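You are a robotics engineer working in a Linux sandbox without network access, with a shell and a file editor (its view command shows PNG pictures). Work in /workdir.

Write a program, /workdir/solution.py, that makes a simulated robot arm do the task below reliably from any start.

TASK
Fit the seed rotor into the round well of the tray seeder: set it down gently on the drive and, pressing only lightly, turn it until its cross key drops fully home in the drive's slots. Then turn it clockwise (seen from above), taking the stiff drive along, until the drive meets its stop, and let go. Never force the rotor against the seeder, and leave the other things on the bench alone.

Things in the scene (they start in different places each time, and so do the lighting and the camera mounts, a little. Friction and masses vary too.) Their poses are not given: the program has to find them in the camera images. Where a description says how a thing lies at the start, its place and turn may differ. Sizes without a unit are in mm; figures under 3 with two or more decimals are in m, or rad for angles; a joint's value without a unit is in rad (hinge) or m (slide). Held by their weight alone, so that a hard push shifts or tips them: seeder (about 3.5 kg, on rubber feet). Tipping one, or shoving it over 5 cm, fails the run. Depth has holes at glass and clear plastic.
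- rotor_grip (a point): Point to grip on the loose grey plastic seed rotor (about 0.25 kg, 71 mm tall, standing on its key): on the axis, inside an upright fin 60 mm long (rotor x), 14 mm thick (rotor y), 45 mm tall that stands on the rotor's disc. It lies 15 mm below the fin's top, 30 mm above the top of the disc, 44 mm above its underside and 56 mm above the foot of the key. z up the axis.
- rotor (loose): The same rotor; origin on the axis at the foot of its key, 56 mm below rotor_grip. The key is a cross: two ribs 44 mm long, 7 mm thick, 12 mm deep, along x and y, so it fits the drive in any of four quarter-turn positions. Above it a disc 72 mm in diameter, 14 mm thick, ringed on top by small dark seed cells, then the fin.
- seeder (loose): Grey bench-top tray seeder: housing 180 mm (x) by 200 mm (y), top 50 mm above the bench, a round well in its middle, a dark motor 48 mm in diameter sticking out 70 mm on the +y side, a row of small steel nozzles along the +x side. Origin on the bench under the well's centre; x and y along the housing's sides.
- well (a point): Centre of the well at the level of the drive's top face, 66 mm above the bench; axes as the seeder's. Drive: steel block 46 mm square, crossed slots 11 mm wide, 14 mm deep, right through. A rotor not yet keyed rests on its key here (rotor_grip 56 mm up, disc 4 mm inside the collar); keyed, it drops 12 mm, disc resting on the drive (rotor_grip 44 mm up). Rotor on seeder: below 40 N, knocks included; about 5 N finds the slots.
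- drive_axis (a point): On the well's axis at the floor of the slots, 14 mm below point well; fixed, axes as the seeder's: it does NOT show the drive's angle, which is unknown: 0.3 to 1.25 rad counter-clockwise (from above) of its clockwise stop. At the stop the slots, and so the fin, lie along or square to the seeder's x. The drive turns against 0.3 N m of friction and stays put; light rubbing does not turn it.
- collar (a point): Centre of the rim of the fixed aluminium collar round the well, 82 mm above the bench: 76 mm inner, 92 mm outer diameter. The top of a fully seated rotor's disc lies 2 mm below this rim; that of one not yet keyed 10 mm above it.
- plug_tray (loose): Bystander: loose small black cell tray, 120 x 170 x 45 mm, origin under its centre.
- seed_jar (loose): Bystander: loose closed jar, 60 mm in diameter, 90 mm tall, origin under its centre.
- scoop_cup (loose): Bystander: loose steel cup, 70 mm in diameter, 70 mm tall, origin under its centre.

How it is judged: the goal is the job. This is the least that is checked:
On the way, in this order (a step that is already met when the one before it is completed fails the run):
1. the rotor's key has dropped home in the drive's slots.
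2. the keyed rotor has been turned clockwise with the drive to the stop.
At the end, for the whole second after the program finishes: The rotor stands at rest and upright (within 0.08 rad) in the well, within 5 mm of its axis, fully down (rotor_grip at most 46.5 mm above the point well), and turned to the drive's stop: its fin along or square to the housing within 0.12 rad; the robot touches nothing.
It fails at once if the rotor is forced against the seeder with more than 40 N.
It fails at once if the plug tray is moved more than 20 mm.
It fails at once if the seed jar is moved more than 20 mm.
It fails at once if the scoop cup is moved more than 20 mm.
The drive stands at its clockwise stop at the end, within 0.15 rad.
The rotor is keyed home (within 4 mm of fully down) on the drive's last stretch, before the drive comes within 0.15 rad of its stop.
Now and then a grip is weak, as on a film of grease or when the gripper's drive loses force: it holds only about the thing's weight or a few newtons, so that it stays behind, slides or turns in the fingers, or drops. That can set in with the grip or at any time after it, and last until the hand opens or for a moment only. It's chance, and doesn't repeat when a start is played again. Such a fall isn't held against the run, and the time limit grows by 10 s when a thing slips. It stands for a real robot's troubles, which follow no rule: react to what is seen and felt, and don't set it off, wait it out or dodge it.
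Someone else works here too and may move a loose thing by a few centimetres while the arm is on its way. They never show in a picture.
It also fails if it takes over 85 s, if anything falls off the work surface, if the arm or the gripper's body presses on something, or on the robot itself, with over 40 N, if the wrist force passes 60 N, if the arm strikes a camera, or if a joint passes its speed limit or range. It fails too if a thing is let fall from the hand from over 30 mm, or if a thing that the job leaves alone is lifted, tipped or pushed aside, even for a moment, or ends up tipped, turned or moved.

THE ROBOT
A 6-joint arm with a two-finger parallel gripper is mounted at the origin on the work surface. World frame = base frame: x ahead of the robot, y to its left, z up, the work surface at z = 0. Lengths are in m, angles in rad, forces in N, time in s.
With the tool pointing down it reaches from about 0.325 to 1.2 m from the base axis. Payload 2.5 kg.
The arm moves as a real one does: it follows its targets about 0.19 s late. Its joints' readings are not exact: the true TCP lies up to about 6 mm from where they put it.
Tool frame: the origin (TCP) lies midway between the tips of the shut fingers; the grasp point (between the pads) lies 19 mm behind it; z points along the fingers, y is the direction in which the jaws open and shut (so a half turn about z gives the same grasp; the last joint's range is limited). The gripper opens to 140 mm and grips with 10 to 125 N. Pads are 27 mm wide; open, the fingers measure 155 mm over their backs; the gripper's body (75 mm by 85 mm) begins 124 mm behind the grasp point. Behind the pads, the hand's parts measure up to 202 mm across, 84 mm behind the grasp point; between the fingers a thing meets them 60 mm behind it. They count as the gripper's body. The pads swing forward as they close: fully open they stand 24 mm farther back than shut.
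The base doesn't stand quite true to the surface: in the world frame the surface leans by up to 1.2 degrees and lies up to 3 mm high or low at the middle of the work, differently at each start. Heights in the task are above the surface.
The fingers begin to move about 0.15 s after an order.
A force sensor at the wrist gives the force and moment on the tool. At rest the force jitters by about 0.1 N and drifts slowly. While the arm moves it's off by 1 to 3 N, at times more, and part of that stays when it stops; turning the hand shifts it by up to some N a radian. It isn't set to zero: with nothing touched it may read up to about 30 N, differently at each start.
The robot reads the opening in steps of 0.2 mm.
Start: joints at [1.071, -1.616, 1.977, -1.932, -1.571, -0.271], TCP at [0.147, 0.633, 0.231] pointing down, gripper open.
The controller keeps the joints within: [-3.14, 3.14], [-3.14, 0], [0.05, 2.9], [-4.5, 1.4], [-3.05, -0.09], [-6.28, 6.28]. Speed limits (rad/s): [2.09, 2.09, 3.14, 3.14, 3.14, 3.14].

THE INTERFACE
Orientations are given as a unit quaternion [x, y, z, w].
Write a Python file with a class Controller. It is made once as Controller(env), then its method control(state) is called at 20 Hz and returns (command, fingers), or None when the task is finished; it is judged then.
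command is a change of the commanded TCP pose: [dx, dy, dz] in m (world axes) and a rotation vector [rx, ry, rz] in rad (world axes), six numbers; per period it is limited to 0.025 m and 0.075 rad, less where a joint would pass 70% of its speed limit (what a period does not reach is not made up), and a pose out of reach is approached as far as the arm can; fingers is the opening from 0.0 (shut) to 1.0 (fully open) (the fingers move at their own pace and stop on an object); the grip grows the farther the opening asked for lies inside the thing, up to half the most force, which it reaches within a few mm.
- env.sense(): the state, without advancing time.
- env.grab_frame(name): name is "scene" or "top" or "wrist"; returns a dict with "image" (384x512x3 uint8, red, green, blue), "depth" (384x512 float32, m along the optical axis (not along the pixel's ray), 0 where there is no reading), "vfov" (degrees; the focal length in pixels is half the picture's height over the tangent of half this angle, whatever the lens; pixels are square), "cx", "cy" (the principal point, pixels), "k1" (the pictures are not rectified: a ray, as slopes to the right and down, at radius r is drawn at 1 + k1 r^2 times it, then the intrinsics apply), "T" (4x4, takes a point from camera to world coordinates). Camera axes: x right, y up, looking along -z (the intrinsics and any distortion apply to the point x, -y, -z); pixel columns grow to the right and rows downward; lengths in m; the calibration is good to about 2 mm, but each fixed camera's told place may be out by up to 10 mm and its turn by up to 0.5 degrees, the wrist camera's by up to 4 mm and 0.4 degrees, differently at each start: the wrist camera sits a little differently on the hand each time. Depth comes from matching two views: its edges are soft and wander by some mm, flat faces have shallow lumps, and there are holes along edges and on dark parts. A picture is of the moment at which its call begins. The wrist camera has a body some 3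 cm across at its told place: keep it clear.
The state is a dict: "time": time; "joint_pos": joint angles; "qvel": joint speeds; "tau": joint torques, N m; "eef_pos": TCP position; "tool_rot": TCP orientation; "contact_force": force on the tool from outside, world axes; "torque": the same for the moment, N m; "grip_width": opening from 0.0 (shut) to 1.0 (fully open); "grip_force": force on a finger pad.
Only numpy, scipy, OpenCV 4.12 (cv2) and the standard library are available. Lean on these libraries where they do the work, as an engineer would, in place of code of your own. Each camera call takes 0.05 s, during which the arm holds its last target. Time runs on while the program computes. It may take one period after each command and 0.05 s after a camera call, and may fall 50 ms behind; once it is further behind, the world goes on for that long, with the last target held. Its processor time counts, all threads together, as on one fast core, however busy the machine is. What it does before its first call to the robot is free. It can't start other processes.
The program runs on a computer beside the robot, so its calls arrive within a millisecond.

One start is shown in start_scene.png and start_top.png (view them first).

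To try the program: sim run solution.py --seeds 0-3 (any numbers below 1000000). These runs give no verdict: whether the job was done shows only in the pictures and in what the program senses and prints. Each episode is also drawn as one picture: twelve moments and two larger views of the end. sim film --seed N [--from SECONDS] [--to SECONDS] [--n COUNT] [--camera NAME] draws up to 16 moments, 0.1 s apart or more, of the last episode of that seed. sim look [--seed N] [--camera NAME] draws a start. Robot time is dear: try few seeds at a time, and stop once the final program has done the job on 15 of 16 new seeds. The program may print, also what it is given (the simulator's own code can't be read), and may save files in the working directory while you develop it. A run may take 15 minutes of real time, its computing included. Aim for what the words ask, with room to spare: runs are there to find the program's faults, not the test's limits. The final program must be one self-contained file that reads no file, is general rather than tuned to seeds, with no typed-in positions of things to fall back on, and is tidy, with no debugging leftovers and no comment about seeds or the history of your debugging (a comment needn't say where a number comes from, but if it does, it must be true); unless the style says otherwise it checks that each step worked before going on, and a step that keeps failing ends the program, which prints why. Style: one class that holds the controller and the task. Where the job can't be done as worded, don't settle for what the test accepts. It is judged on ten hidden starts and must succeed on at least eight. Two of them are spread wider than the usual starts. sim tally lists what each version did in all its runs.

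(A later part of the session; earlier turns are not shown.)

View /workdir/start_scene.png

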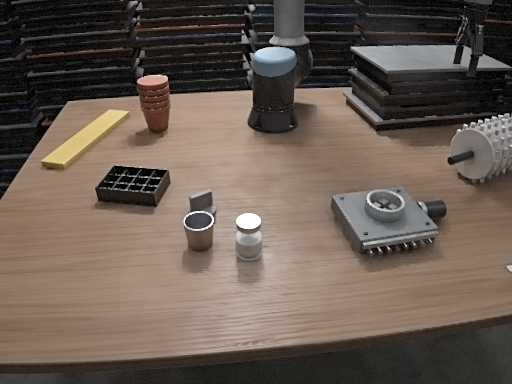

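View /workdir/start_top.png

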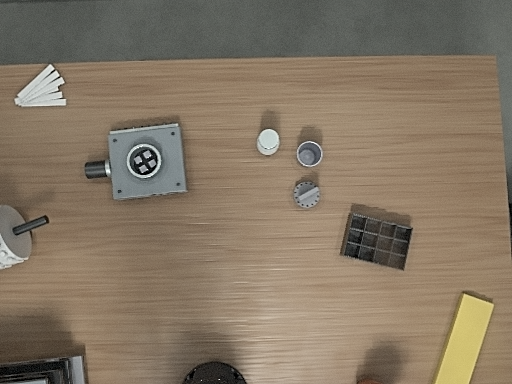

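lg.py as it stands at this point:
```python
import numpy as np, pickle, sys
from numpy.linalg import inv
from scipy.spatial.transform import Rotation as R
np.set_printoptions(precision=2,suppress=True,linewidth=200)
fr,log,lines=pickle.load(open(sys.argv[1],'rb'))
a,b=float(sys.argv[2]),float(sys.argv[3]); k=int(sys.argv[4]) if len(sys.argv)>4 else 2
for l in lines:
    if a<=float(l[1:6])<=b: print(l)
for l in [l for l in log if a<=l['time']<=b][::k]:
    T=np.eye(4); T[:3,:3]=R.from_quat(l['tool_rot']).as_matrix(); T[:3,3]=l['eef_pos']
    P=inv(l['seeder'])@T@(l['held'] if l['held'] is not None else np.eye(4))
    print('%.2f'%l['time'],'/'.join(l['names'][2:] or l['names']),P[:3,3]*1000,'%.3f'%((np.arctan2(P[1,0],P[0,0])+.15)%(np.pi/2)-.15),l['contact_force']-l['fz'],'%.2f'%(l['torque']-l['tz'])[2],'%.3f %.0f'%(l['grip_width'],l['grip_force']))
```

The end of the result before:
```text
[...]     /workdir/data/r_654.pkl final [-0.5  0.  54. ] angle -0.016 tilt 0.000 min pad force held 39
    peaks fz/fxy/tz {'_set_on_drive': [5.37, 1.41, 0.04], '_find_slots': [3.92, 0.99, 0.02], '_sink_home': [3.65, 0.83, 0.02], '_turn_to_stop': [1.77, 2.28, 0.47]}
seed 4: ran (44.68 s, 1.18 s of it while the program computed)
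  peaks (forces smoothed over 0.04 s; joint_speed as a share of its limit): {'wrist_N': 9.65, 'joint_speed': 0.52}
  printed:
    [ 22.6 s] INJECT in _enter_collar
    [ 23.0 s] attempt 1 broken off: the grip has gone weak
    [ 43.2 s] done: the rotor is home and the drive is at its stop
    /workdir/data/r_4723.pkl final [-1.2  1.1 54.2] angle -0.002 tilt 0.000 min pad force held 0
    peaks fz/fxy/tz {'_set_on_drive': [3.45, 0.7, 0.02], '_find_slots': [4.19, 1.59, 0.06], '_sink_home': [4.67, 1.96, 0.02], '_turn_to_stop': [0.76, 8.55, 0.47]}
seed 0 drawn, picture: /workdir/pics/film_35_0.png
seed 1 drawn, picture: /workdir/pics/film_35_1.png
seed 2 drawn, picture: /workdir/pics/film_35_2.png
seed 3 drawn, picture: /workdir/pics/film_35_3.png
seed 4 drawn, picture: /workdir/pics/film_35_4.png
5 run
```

```bash
cd /workdir; python3 lg.py data/r_5739.pkl 48.6 51 1; python3 lg.py data/r_5739.pkl 56.4 59.4 2;  python3 lg.py data/r_5739.pkl 41.5 66 10
```

```text
[ 49.8] attempt 3 broken off: the grip has gone weak
48.64 _grip/_move [ 0.3  -0.17 91.52] 0.491 [-0.36 -0.1  -0.18] -0.00 0.299 0
48.69 _grip/_tare [ 0.32 -0.16 91.32] 0.491 [-0.3   0.12 -0.23] 0.00 0.299 0
48.74 _grip/_tare [ 0.32 -0.16 91.18] 0.491 [-0.2   0.05 -0.23] -0.00 0.299 0
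48.79 _grip/_tare [ 0.35 -0.17 91.13] 0.491 [-0.13  0.04  0.01] -0.01 0.299 0
48.84 _grip [ 0.36 -0.16 91.09] 0.491 [-0.   -0.05  0.25] -0.00 0.299 0
48.89 _grip [ 0.36 -0.18 91.07] 0.491 [-0.02 -0.04  0.18] -0.01 0.299 0
48.94 _grip [ 0.35 -0.17 91.04] 0.491 [-0.01 -0.06  0.2 ] 0.00 0.299 0
48.99 _grip [ 0.37 -0.18 91.04] 0.491 [0.05 0.01 0.13] 0.01 0.229 0
49.04 _grip [ 0.37 -0.19 91.04] 0.491 [ 0.09 -0.2   0.23] 0.00 0.155 0
49.09 _grip [ 0.36 -0.18 91.04] 0.491 [ 0.02 -0.05  0.37] 0.01 0.138 0
49.14 _grip [ 0.36 -0.19 91.03] 0.491 [ 0.07 -0.08  0.27] -0.00 0.126 0
49.19 _grip [ 0.37 -0.18 91.05] 0.491 [ 0.11 -0.11  0.29] 0.01 0.115 0
49.24 _grip [ 0.34 -0.16 91.02] 0.491 [ 0.04 -0.08  0.25] 0.01 0.104 0
49.29 _grip [ 0.41 -0.21 91.08] 0.491 [-0.31 -0.04  1.16] 0.01 0.096 17
49.34 _grip [ 0.45 -0.2  91.15] 0.491 [-0.5  -0.18  1.96] -0.00 0.091 40
49.39 _grip [ 0.52 -0.25 91.25] 0.491 [-0.36 -0.36  2.55] 0.01 0.086 61
49.44 _grip [ 0.54 -0.25 91.25] 0.491 [-0.18 -0.18  2.53] -0.02 0.086 61
49.49 _grip [ 0.47 -0.22 91.19] 0.491 [-0.03 -0.33 -1.14] 0.00 0.094 27
49.54 _grip [ 0.42 -0.2  91.1 ] 0.491 [ 0.46 -0.39  0.24] 0.00 0.096 16
49.59 _grip [ 0.43 -0.21 91.08] 0.491 [ 0.35 -0.35  0.35] 0.01 0.096 14
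49.69 _turn_to_stop/_wait [ 0.24 -0.3  53.86] 0.491 [ 0.45 -0.26  0.39] -0.01 0.096 14
49.74 _turn_to_stop/_wait [ 0.25 -0.3  53.92] 0.491 [ 0.52 -0.53 -0.7 ] 0.00 0.096 14
49.79 _turn_to_stop/_wait [ 0.14 -0.26 53.94] 0.491 [ 0.27 -0.37 -1.22] -0.00 0.096 14
49.84 _turn_to_stop/_wait [ 0.12 -0.25 54.02] 0.491 [ 0.5  -0.49 -1.03] 0.01 0.096 14
49.89 _wait [ 0.11 -0.23 54.09] 0.491 [ 0.33 -0.52 -1.01] -0.01 0.096 14
49.94 _wait [ 0.09 -0.25 54.13] 0.491 [ 0.26 -0.54 -0.94] 0.00 0.096 14
49.99 _wait [ 0.09 -0.23 54.16] 0.491 [ 0.27 -0.52 -1.04] -0.00 0.096 14
50.04 _wait [ 0.09 -0.25 54.19] 0.491 [ 0.21 -0.49 -0.93] -0.00 0.096 14
50.09 _wait [ 0.12 -0.24 54.21] 0.491 [ 0.4  -0.49 -0.94] -0.00 0.096 14
50.14 _wait [ 0.11 -0.27 54.21] 0.491 [ 0.31 -0.55 -0.9 ] -0.01 0.096 14
50.24 _lower [ 0.18 -0.2  54.  ] 0.491 [ 0.35 -0.57 -1.14] -0.01 0.096 14
50.29 _lower [ 0.16 -0.19 53.98] 0.491 [ 0.05 -0.49 -0.66] 0.02 0.096 14
50.34 _lower [ 0.2  -0.19 53.98] 0.491 [-0.27 -0.56  0.16] 0.01 0.096 14
50.39 _lower [ 0.23 -0.2  53.97] 0.491 [-0.5  -0.57  1.39] -0.01 0.096 14
50.44 _lower [ 0.25 -0.21 53.95] 0.491 [-0.86 -0.51  1.82] -0.01 0.096 14
50.49 _lower [ 0.28 -0.22 53.89] 0.491 [-0.64 -0.26  1.94] -0.00 0.096 14
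50.54 _lower [ 0.31 -0.23 53.85] 0.491 [-0.66 -0.13  1.91] -0.03 0.096 14
50.59 _lower [ 0.3  -0.19 53.72] 0.491 [-0.57 -0.3   2.  ] -0.02 0.096 14
50.64 _lower [ 0.34 -0.23 53.67] 0.491 [-0.56 -0.07  2.  ] -0.01 0.096 14
50.69 _lower [ 0.33 -0.21 53.55] 0.491 [-0.52 -0.05  2.02] -0.00 0.096 14
50.74 _lower [ 0.33 -0.22 53.44] 0.491 [-0.52 -0.26  2.03] -0.01 0.096 15
50.79 _lower [ 0.31 -0.22 53.32] 0.491 [-0.44 -0.05  2.04] -0.02 0.096 15
50.84 _lower [ 0.31 -0.19 53.25] 0.491 [-0.42 -0.12  1.97] -0.01 0.096 15
50.89 _lower [ 0.32 -0.19 53.16] 0.491 [-0.26  0.1   2.11] -0.01 0.096 15
50.94 _lower [ 0.32 -0.21 53.03] 0.491 [-0.28  0.15  2.03] -0.02 0.096 15
50.99 _lower [ 0.31 -0.2  52.96] 0.491 [-0.43  0.16  2.15] -0.01 0.096 15
[ 58.5] attempt 4 broken off: the grip has gone weak
56.42 _grip/_move [  0.33  -0.29 127.93] 0.495 [ 0.24 -0.8   0.13] -0.01 0.299 0
56.52 _grip/_move [  0.33  -0.28 121.47] 0.495 [ 0.26 -0.71 -0.3 ] 0.00 0.299 0
56.62 _grip/_move [  0.32  -0.27 114.97] 0.495 [-0.09 -0.6  -0.28] 0.01 0.299 0
56.72 _grip/_move [  0.32  -0.27 108.8 ] 0.495 [ 0.33  0.2  -0.28] -0.00 0.299 0
56.82 _grip/_move [  0.33  -0.27 103.17] 0.496 [ 0.17 -0.21 -0.21] 0.00 0.299 0
56.92 _grip/_move [ 0.32 -0.27 98.38] 0.496 [-0.07 -0.17  0.77] 0.00 0.299 0
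57.02 _grip/_move [ 0.3  -0.25 94.74] 0.496 [-0.16 -0.01 -0.24] 0.00 0.299 0
57.12 _grip/_move [ 0.29 -0.26 92.53] 0.496 [-0.02 -0.24 -0.32] 0.00 0.299 0
57.22 _grip/_move [ 0.32 -0.28 91.59] 0.496 [-0.    0.22 -0.41] 0.00 0.299 0
57.32 _grip/_tare [ 0.32 -0.29 91.23] 0.496 [ 0.11  0.1  -0.37] -0.02 0.299 0
57.42 _grip/_tare [ 0.37 -0.28 91.14] 0.496 [ 0.07 -0.04 -0.01] 0.01 0.299 0
57.52 _grip [ 0.35 -0.29 91.1 ] 0.496 [-0.18  0.09  0.15] 0.01 0.299 0
57.62 _grip [ 0.36 -0.29 91.07] 0.496 [-0.16 -0.01  0.24] 0.01 0.229 0
57.72 _grip [ 0.36 -0.25 91.06] 0.496 [-0.04  0.06  0.26] 0.01 0.138 0
57.82 _grip [ 0.35 -0.28 91.07] 0.496 [-0.    0.01  0.22] 0.00 0.115 0
57.92 _grip [ 0.43 -0.31 91.15] 0.496 [-0.45  0.27  1.18] 0.00 0.096 17
58.02 _grip [ 0.54 -0.35 91.3 ] 0.496 [-0.53  0.08  2.75] 0.02 0.086 61
58.12 _grip [ 0.49 -0.33 91.22] 0.496 [-0.37 -0.31 -0.89] 0.01 0.094 26
58.22 _grip [ 0.43 -0.3  91.16] 0.496 [0.09 0.07 0.62] 0.01 0.098 13
58.37 _turn_to_stop/_wait [ 0.3  -0.38 53.9 ] 0.496 [ 0.17  0.08 -0.37] 0.01 0.098 13
58.47 _turn_to_stop/_wait [ 0.18 -0.31 54.  ] 0.496 [-0.11 -0.23 -0.75] 0.01 0.098 13
58.57 _wait [ 0.2  -0.31 54.13] 0.496 [ 0.03 -0.22 -0.83] 0.01 0.098 13
58.67 _wait [ 0.18 -0.32 54.16] 0.496 [-0.05 -0.28 -0.89] 0.01 0.098 13
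58.77 _wait [ 0.2  -0.32 54.21] 0.496 [ 0.23 -0.17 -1.04] 0.01 0.098 13
58.92 _lower [ 0.16 -0.32 53.97] 0.496 [-0.1  -0.25 -0.79] 0.00 0.098 13
59.02 _lower [ 0.21 -0.36 53.96] 0.496 [-0.86 -0.24  1.1 ] 0.01 0.098 13
59.12 _lower [ 0.26 -0.34 53.88] 0.496 [-0.95 -0.08  1.24] 0.00 0.098 13
59.22 _lower [ 0.28 -0.34 53.71] 0.496 [-0.97  0.24  1.37] 0.00 0.098 13
59.32 _lower [ 0.26 -0.34 53.5 ] 0.496 [-0.74  0.17  1.3 ] -0.01 0.098 13
[ 42.0] INJECT in _turn_to_stop
[ 42.2] attempt 2 broken off: the grip has gone weak
[ 49.8] attempt 3 broken off: the grip has gone weak
[ 58.5] attempt 4 broken off: the grip has gone weak
41.52 _turn_to_stop [ 0.12 -0.11 54.58] 0.791 [ 2.78 -1.38 -0.05] 0.32 0.085 61
42.02 _turn_to_stop [ 0.07 -0.12 54.54] 0.607 [ 1.89 -0.77 -0.27] 0.33 0.085 61
42.52 _wait [ 0.1  -0.03 54.53] 0.459 [ 2.79 -0.22 -1.25] 0.30 0.101 8
43.07 _lower [ 0.02 -0.03 53.99] 0.481 [ 0.79 -0.93  0.84] 0.04 0.101 2
43.57 _task/_release [ 0.36  0.02 91.2 ] 0.485 [ 0.75 -0.83  1.89] 0.03 0.101 1
44.07 _move [ 0.23  0.16 91.21] 0.485 [-0.19 -0.41  2.09] 0.00 0.299 0
44.57 _rise/_move [  0.54   0.03 132.02] 0.485 [ 0.34 -0.52  3.07] 0.00 0.299 0
45.07 _move [ -0.52  -0.2  166.92] 0.485 [0.02 0.2  2.78] -0.01 0.299 0
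45.57 _move [-44.57 -22.09 169.73] 0.485 [-0.5  -1.67  2.14] 0.01 0.299 0
46.24 _grip/_move [-45.46 -22.53 167.83] 0.485 [-0.77 -0.74  2.96] 0.01 0.299 0
46.74 _grip/_move [ -2.02  -1.23 151.7 ] 0.490 [ 0.39 -0.61  2.36] 0.00 0.299 0
47.29 _grip/_move [  0.25  -0.15 150.52] 0.490 [-0.15 -0.15  0.36] -0.01 0.299 0
47.79 _grip/_move [  0.33  -0.17 131.  ] 0.490 [-0.01  0.67  0.28] -0.00 0.299 0
48.29 _grip/_move [  0.32  -0.16 100.59] 0.491 [-0.05  0.08  0.04] 0.00 0.299 0
48.79 _grip/_tare [ 0.35 -0.17 91.13] 0.491 [-0.13  0.04  0.01] -0.01 0.299 0
49.29 _grip [ 0.41 -0.21 91.08] 0.491 [-0.31 -0.04  1.16] 0.01 0.096 17
49.84 _turn_to_stop/_wait [ 0.12 -0.25 54.02] 0.491 [ 0.5  -0.49 -1.03] 0.01 0.096 14
50.39 _lower [ 0.23 -0.2  53.97] 0.491 [-0.5  -0.57  1.39] -0.01 0.096 14
50.89 _lower [ 0.32 -0.19 53.16] 0.491 [-0.26  0.1   2.11] -0.01 0.096 15
51.39 _lower [ 0.31 -0.18 52.13] 0.491 [-0.44  0.26  1.72] -0.00 0.098 14
51.89 _lower/_wait [ 0.32 -0.19 51.31] 0.491 [-0.    0.43  0.57] -0.01 0.098 14
52.39 _task/_release [ 0.36 -0.18 88.8 ] 0.491 [ 0.21 -0.07  0.07] 0.00 0.224 0
52.89 _move [  0.3   -0.15 107.62] 0.491 [-0.46  0.32  0.21] -0.01 0.299 0
53.39 _rise/_move [  0.22  -0.1  149.71] 0.491 [-0.11 -0.12  0.17] -0.02 0.299 0
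53.89 _move [-19.03  -9.76 169.68] 0.492 [ 0.88 -0.33 -0.04] 0.00 0.299 0
54.39 _move [-49.69 -25.05 169.58] 0.491 [ 0.01 -0.29  0.09] 0.00 0.299 0
55.07 _grip/_move [-19.15 -10.07 158.32] 0.494 [-0.49  0.38  0.06] 0.01 0.299 0
55.62 _grip/_tare [  0.09  -0.27 151.02] 0.495 [0.21 0.12 0.22] 0.00 0.299 0
56.12 _grip/_move [  0.29  -0.25 144.22] 0.495 [ 0.34 -0.15 -0.02] 0.02 0.299 0
56.62 _grip/_move [  0.32  -0.27 114.97] 0.495 [-0.09 -0.6  -0.28] 0.01 0.299 0
57.12 _grip/_move [ 0.29 -0.26 92.53] 0.496 [-0.02 -0.24 -0.32] 0.00 0.299 0
57.62 _grip [ 0.36 -0.29 91.07] 0.496 [-0.16 -0.01  0.24] 0.01 0.229 0
58.12 _grip [ 0.49 -0.33 91.22] 0.496 [-0.37 -0.31 -0.89] 0.01 0.094 26
58.67 _wait [ 0.18 -0.32 54.16] 0.496 [-0.05 -0.28 -0.89] 0.01 0.098 13
59.22 _lower [ 0.28 -0.34 53.71] 0.496 [-0.97  0.24  1.37] 0.00 0.098 13
59.72 _lower [ 0.29 -0.33 52.71] 0.496 [-0.71  0.34  1.36] -0.00 0.098 13
60.22 _lower [ 0.28 -0.33 51.71] 0.496 [-1.03 -0.06  1.22] -0.00 0.098 13
60.72 _task/_release [ 0.35 -0.26 88.79] 0.496 [-0.16 -0.35 -0.87] 0.01 0.098 13
61.22 _move [ 0.35 -0.27 88.95] 0.496 [-0.81 -0.21 -0.42] 0.00 0.299 0
61.72 _rise/_move [  0.64  -0.39 129.74] 0.496 [ 0.3  -0.7   0.84] -0.01 0.299 0
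62.22 _move [  0.13  -0.38 165.26] 0.496 [ 0.09 -0.13  0.54] -0.01 0.299 0
62.72 _move [-40.79 -21.03 169.71] 0.496 [-0.01 -1.07 -0.13] -0.00 0.299 0
63.37 _grip/_move [-47.73 -24.49 168.84] 0.496 [-1.07 -1.24  0.76] -0.00 0.299 0
63.87 _grip/_move [ -3.42  -2.22 152.39] 0.499 [ 0.6   0.32 -0.23] -0.00 0.299 0
64.42 _grip/_move [  0.21  -0.37 150.92] 0.499 [-0.03  0.01  0.33] 0.01 0.299 0
64.92 _grip/_move [  0.31  -0.38 134.08] 0.500 [0.32 0.06 0.57] 0.01 0.299 0
65.42 _grip/_move [  0.32  -0.39 103.21] 0.500 [ 0.55 -0.2  -0.22] 0.01 0.299 0
65.92 _grip/_tare [ 0.32 -0.4  91.27] 0.500 [-0.26 -0.01 -0.01] 0.01 0.299 0
```

```bash
cd /workdir; python3 -m pyflakes solution.py 2>/dev/null; awk 'length>120' solution.py; grep -n "_say\|print" solution.py; sim run solution.py --seeds 1000-1007
```

```text
86:            self._say(f"giving up: {why}")
102:                self._say("done: the rotor is home and the drive is at its stop")
109:                self._say(f"attempt {attempt + 1} broken off: {why}")
247:                self._say("the rotor has shifted in the fingers: lining it up again")
256:            self._say("the well is not where it was: measuring it again")
424:    def _say(self, text):
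425:        print(f"[{self.state['time']:5.1f} s] {text}")
seed 1000: ran (42.47 s, 1.47 s of it while the program computed)
  peaks (forces smoothed over 0.04 s; joint_speed as a share of its limit): {'wrist_N': 5.19, 'joint_speed': 0.47}; upsets: ['rotor was moved 30 mm at 12.7 s']
  printed:
    [ 41.0 s] done: the rotor is home and the drive is at its stop
seed 1001: ran (44.14 s, 0.94 s of it while the program computed)
  peaks (forces smoothed over 0.04 s; joint_speed as a share of its limit): {'wrist_N': 5.4, 'joint_speed': 0.44}; upsets: ['rotor was moved 31 mm at 13.1 s']
  printed:
    [ 42.7 s] done: the rotor is home and the drive is at its stop
seed 1002: ran (42.95 s, 1.25 s of it while the program computed)
  peaks (forces smoothed over 0.04 s; joint_speed as a share of its limit): {'wrist_N': 4.53, 'joint_speed': 0.54}
  printed:
    [ 41.5 s] done: the rotor is home and the drive is at its stop
seed 1003: ran (41.01 s, 1.11 s of it while the program computed)
  peaks (forces smoothed over 0.04 s; joint_speed as a share of its limit): {'wrist_N': 4.54, 'joint_speed': 0.5}; upsets: ['rotor was moved 34 mm at 5.5 s']
  printed:
    [ 39.6 s] done: the rotor is home and the drive is at its stop
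seed 1004: ran (42.06 s, 1.06 s of it while the program computed)
  peaks (forces smoothed over 0.04 s; joint_speed as a share of its limit): {'wrist_N': 5.89, 'joint_speed': 0.55}; upsets: ['rotor was moved 32 mm at 12.1 s']
  printed:
    [ 40.6 s] done: the rotor is home and the drive is at its stop
seed 1005: ran (43.48 s, 1.27 s of it while the program computed)
  peaks (forces smoothed over 0.04 s; joint_speed as a share of its limit): {'wrist_N': 4.38, 'joint_speed': 0.58}
  printed:
    [ 42.0 s] done: the rotor is home and the drive is at its stop
seed 1006: ran (42.66 s, 1.11 s of it while the program computed)
  peaks (forces smoothed over 0.04 s; joint_speed as a share of its limit): {'wrist_N': 6.97, 'joint_speed': 0.59}; upsets: ['rotor was moved 27 mm at 12.5 s']
  printed:
    [ 41.2 s] done: the rotor is home and the drive is at its stop
seed 1007: ran (41.96 s, 1.01 s of it while the program computed)
  peaks (forces smoothed over 0.04 s; joint_speed as a share of its limit): {'wrist_N': 4.08, 'joint_speed': 0.53}; upsets: ['rotor was moved 19 mm at 12.3 s']
  printed:
    [ 40.5 s] done: the rotor is home and the drive is at its stop
seed 1000 drawn, picture: /workdir/pics/film_43_1000.png
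seed 1001 drawn, picture: /workdir/pics/film_43_1001.png
seed 1002 drawn, picture: /workdir/pics/film_43_1002.png
seed 1003 drawn, picture: /workdir/pics/film_43_1003.png
seed 1004 drawn, picture: /workdir/pics/film_43_1004.png
seed 1005 drawn, picture: /workdir/pics/film_43_1005.png
seed 1006 drawn, picture: /workdir/pics/film_43_1006.png
seed 1007 drawn, picture: /workdir/pics/film_43_1007.png
8 run
```

```bash
cd /workdir; sim run solution.py --seeds 1008-1015; python3 - <<'E'
import cv2,glob,numpy as np
ims=[]
for s in range(1000,1016):
    a=cv2.imread(sorted(glob.glob('pics/film_*_%d.png'%s))[-1])[675:1025,80:520].copy(); cv2.putText(a,str(s),(5,25),0,.8,(0,255,255),2); ims.append(a)
cv2.imwrite('a.png',np.vstack([np.hstack(ims[i:i+4]) for i in range(0,16,4)]))
E
sim tally
```

View /workdir/a.png

```text
seed 1008: ran (42.65 s, 1.35 s of it while the program computed)
  peaks (forces smoothed over 0.04 s; joint_speed as a share of its limit): {'wrist_N': 5.03, 'joint_speed': 0.56}; upsets: ['rotor was moved 19 mm at 12.4 s']
  printed:
    [ 41.2 s] done: the rotor is home and the drive is at its stop
seed 1009: ran (41.08 s, 1.32 s of it while the program computed)
  peaks (forces smoothed over 0.04 s; joint_speed as a share of its limit): {'wrist_N': 5.25, 'joint_speed': 0.6}; upsets: ['rotor was moved 32 mm at 12.1 s']
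  printed:
    [ 39.6 s] done: the rotor is home and the drive is at its stop
seed 1010: ran (40.99 s, 0.99 s of it while the program computed)
  peaks (forces smoothed over 0.04 s; joint_speed as a share of its limit): {'wrist_N': 5.08, 'joint_speed': 0.54}
  printed:
    [ 39.5 s] done: the rotor is home and the drive is at its stop
seed 1011: ran (42.24 s, 0.99 s of it while the program computed)
  peaks (forces smoothed over 0.04 s; joint_speed as a share of its limit): {'wrist_N': 5.5, 'joint_speed': 0.62}; upsets: ['rotor was moved 32 mm at 12.1 s']
  printed:
    [ 40.8 s] done: the rotor is home and the drive is at its stop
seed 1012: ran (41.38 s, 1.03 s of it while the program computed)
  peaks (forces smoothed over 0.04 s; joint_speed as a share of its limit): {'wrist_N': 4.93, 'joint_speed': 0.53}
  printed:
    [ 40.0 s] done: the rotor is home and the drive is at its stop
seed 1013: ran (40.82 s, 1.17 s of it while the program computed)
  peaks (forces smoothed over 0.04 s; joint_speed as a share of its limit): {'wrist_N': 4.67, 'joint_speed': 0.48}; upsets: ['rotor was moved 30 mm at 7.7 s']
  printed:
    [ 39.4 s] done: the rotor is home and the drive is at its stop
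seed 1014: ran (49.46 s, 1.01 s of it while the program computed)
  peaks (forces smoothed over 0.04 s; joint_speed as a share of its limit): {'wrist_N': 6.71, 'joint_speed': 0.49}
  printed:
    [ 17.1 s] attempt 1 broken off: the grip has gone weak
    [ 28.3 s] the rotor has shifted in the fingers: lining it up again
    [ 48.0 s] done: the rotor is home and the drive is at its stop
seed 1015: ran (43.58 s, 1.03 s of it while the program computed)
  peaks (forces smoothed over 0.04 s; joint_speed as a share of its limit): {'wrist_N': 6.37, 'joint_speed': 0.47}; upsets: ['rotor was moved 29 mm at 12.7 s']
  printed:
    [ 42.1 s] done: the rotor is home and the drive is at its stop
seed 1008 drawn, picture: /workdir/pics/film_51_1008.png
seed 1009 drawn, picture: /workdir/pics/film_51_1009.png
seed 1010 drawn, picture: /workdir/pics/film_51_1010.png
seed 1011 drawn, picture: /workdir/pics/film_51_1011.png
seed 1012 drawn, picture: /workdir/pics/film_51_1012.png
seed 1013 drawn, picture: /workdir/pics/film_51_1013.png
seed 1014 drawn, picture: /workdir/pics/film_51_1014.png
seed 1015 drawn, picture: /workdir/pics/film_51_1015.png
8 run
version 1, probe0.py: 8 runs, on seeds 0-7; peak wrist force 0 N, highest fall 0 mm, largest shift of a thing to be left alone 0 mm
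version 2, probe1.py: 3 runs, on seeds 0-2; peak wrist force 15 N, highest fall 0 mm, largest shift of a thing to be left alone 0 mm
version 3, dev.py: 2 runs, on seeds 0-1; peak wrist force 6 N, highest fall 0 mm, largest shift of a thing to be left alone 0 mm
version 4, dev.py: 6 runs, on seeds 2-7; peak wrist force 7 N, highest fall 0 mm, largest shift of a thing to be left alone 0 mm
version 5, dev.py: 5 runs, on seeds 0-4; peak wrist force 22 N, highest fall 78 mm, largest shift of a thing to be left alone 0 mm
version 6, dev.py: 1 runs, on seeds 3; peak wrist force 5 N, highest fall 13 mm, largest shift of a thing to be left alone 0 mm
version 7, dev.py: 1 runs, on seeds 3; peak wrist force 5 N, highest fall 13 mm, largest shift of a thing to be left alone 0 mm
version 8, dev.py: 4 runs, on seeds 3,5-7; peak wrist force 6 N, highest fall 42 mm, largest shift of a thing to be left alone 0 mm
version 9, dev.py: 5 runs, on seeds 0-4; peak wrist force 10 N, highest fall 7 mm, largest shift of a thing to be left alone 0 mm
version 10, solution.py as it stands: 16 runs, on seeds 1000-1015; peak wrist force 7 N, highest fall 0 mm, largest shift of a thing to be left alone 0 mm
```

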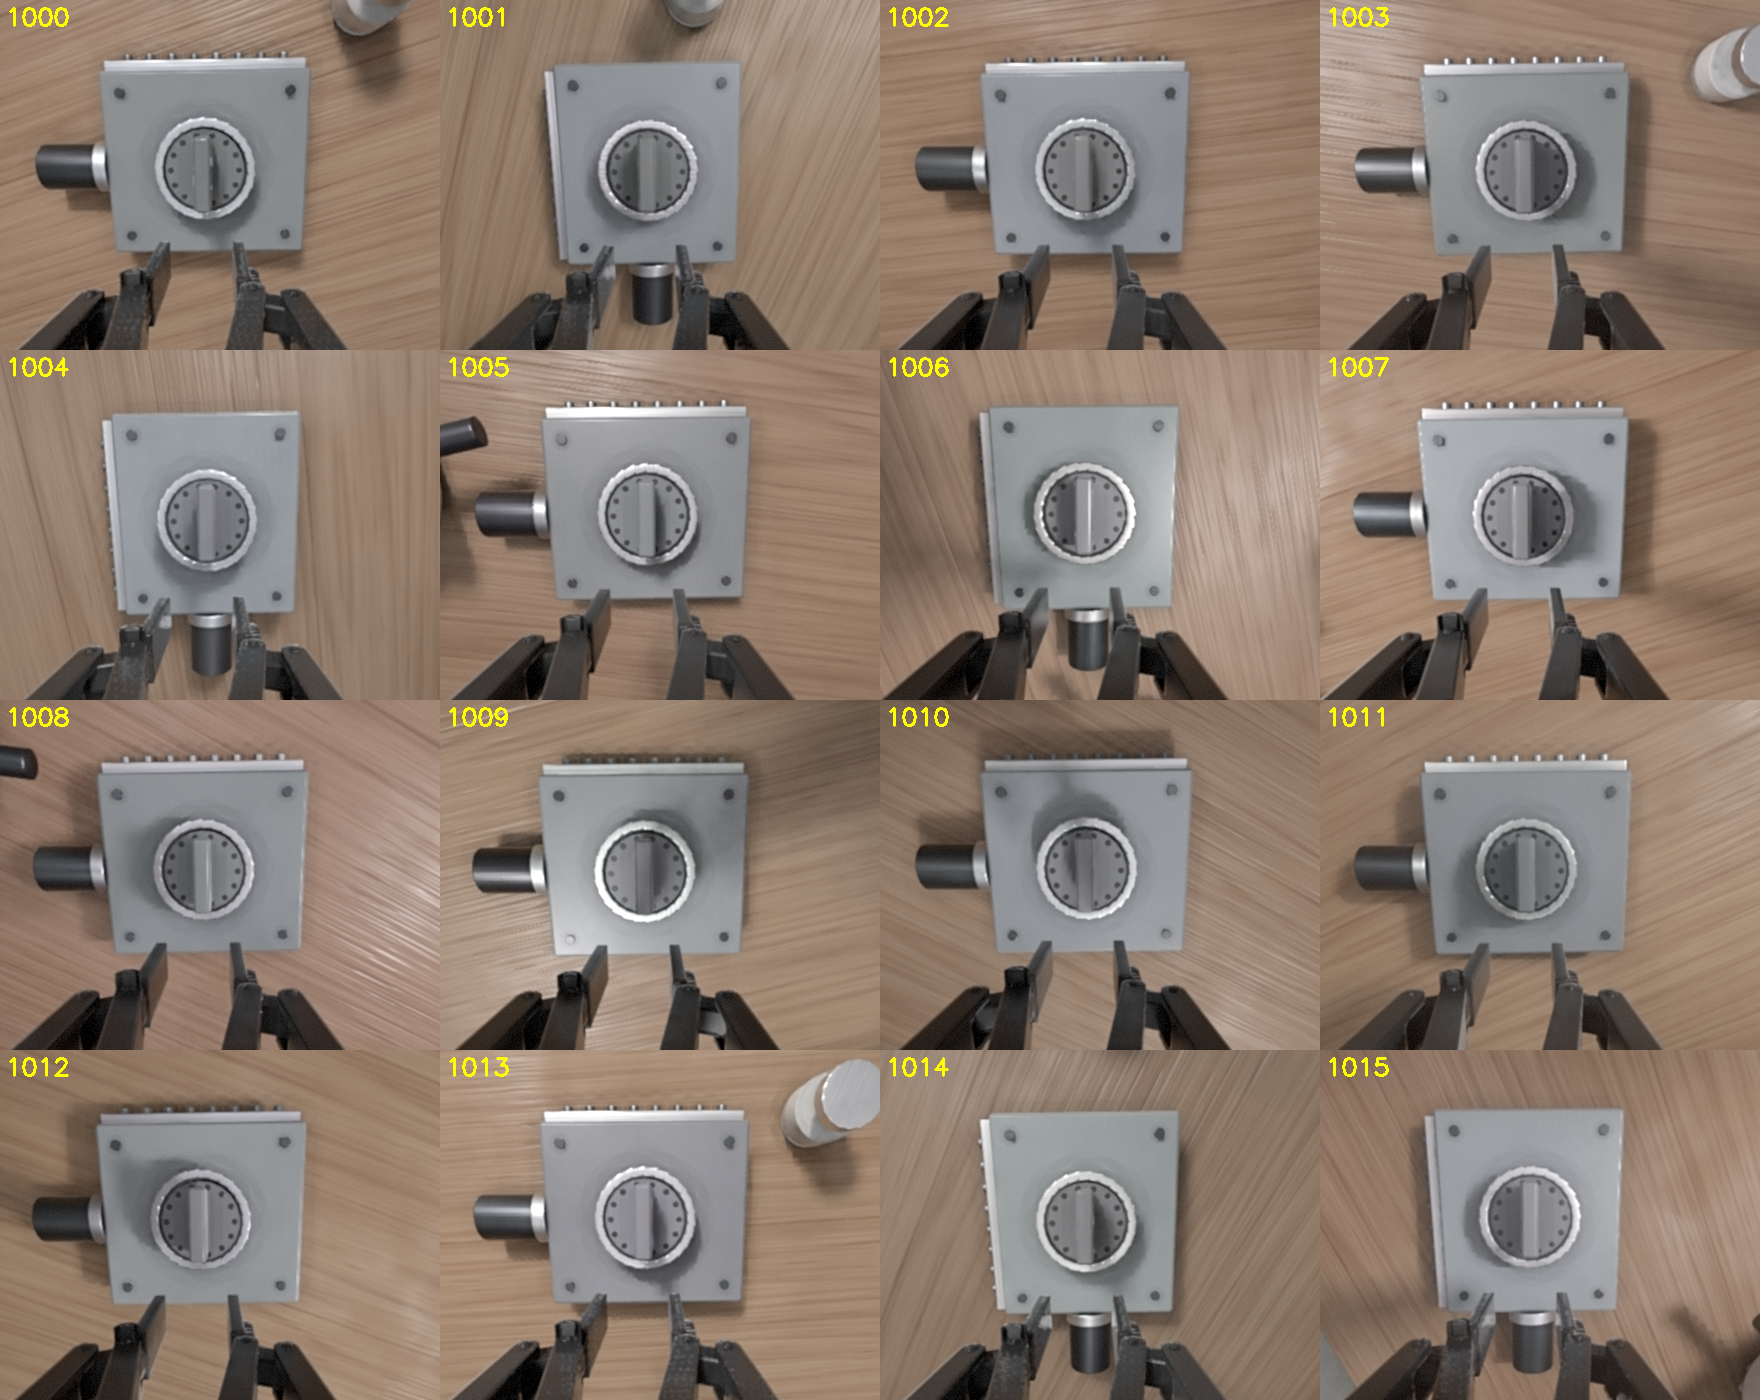

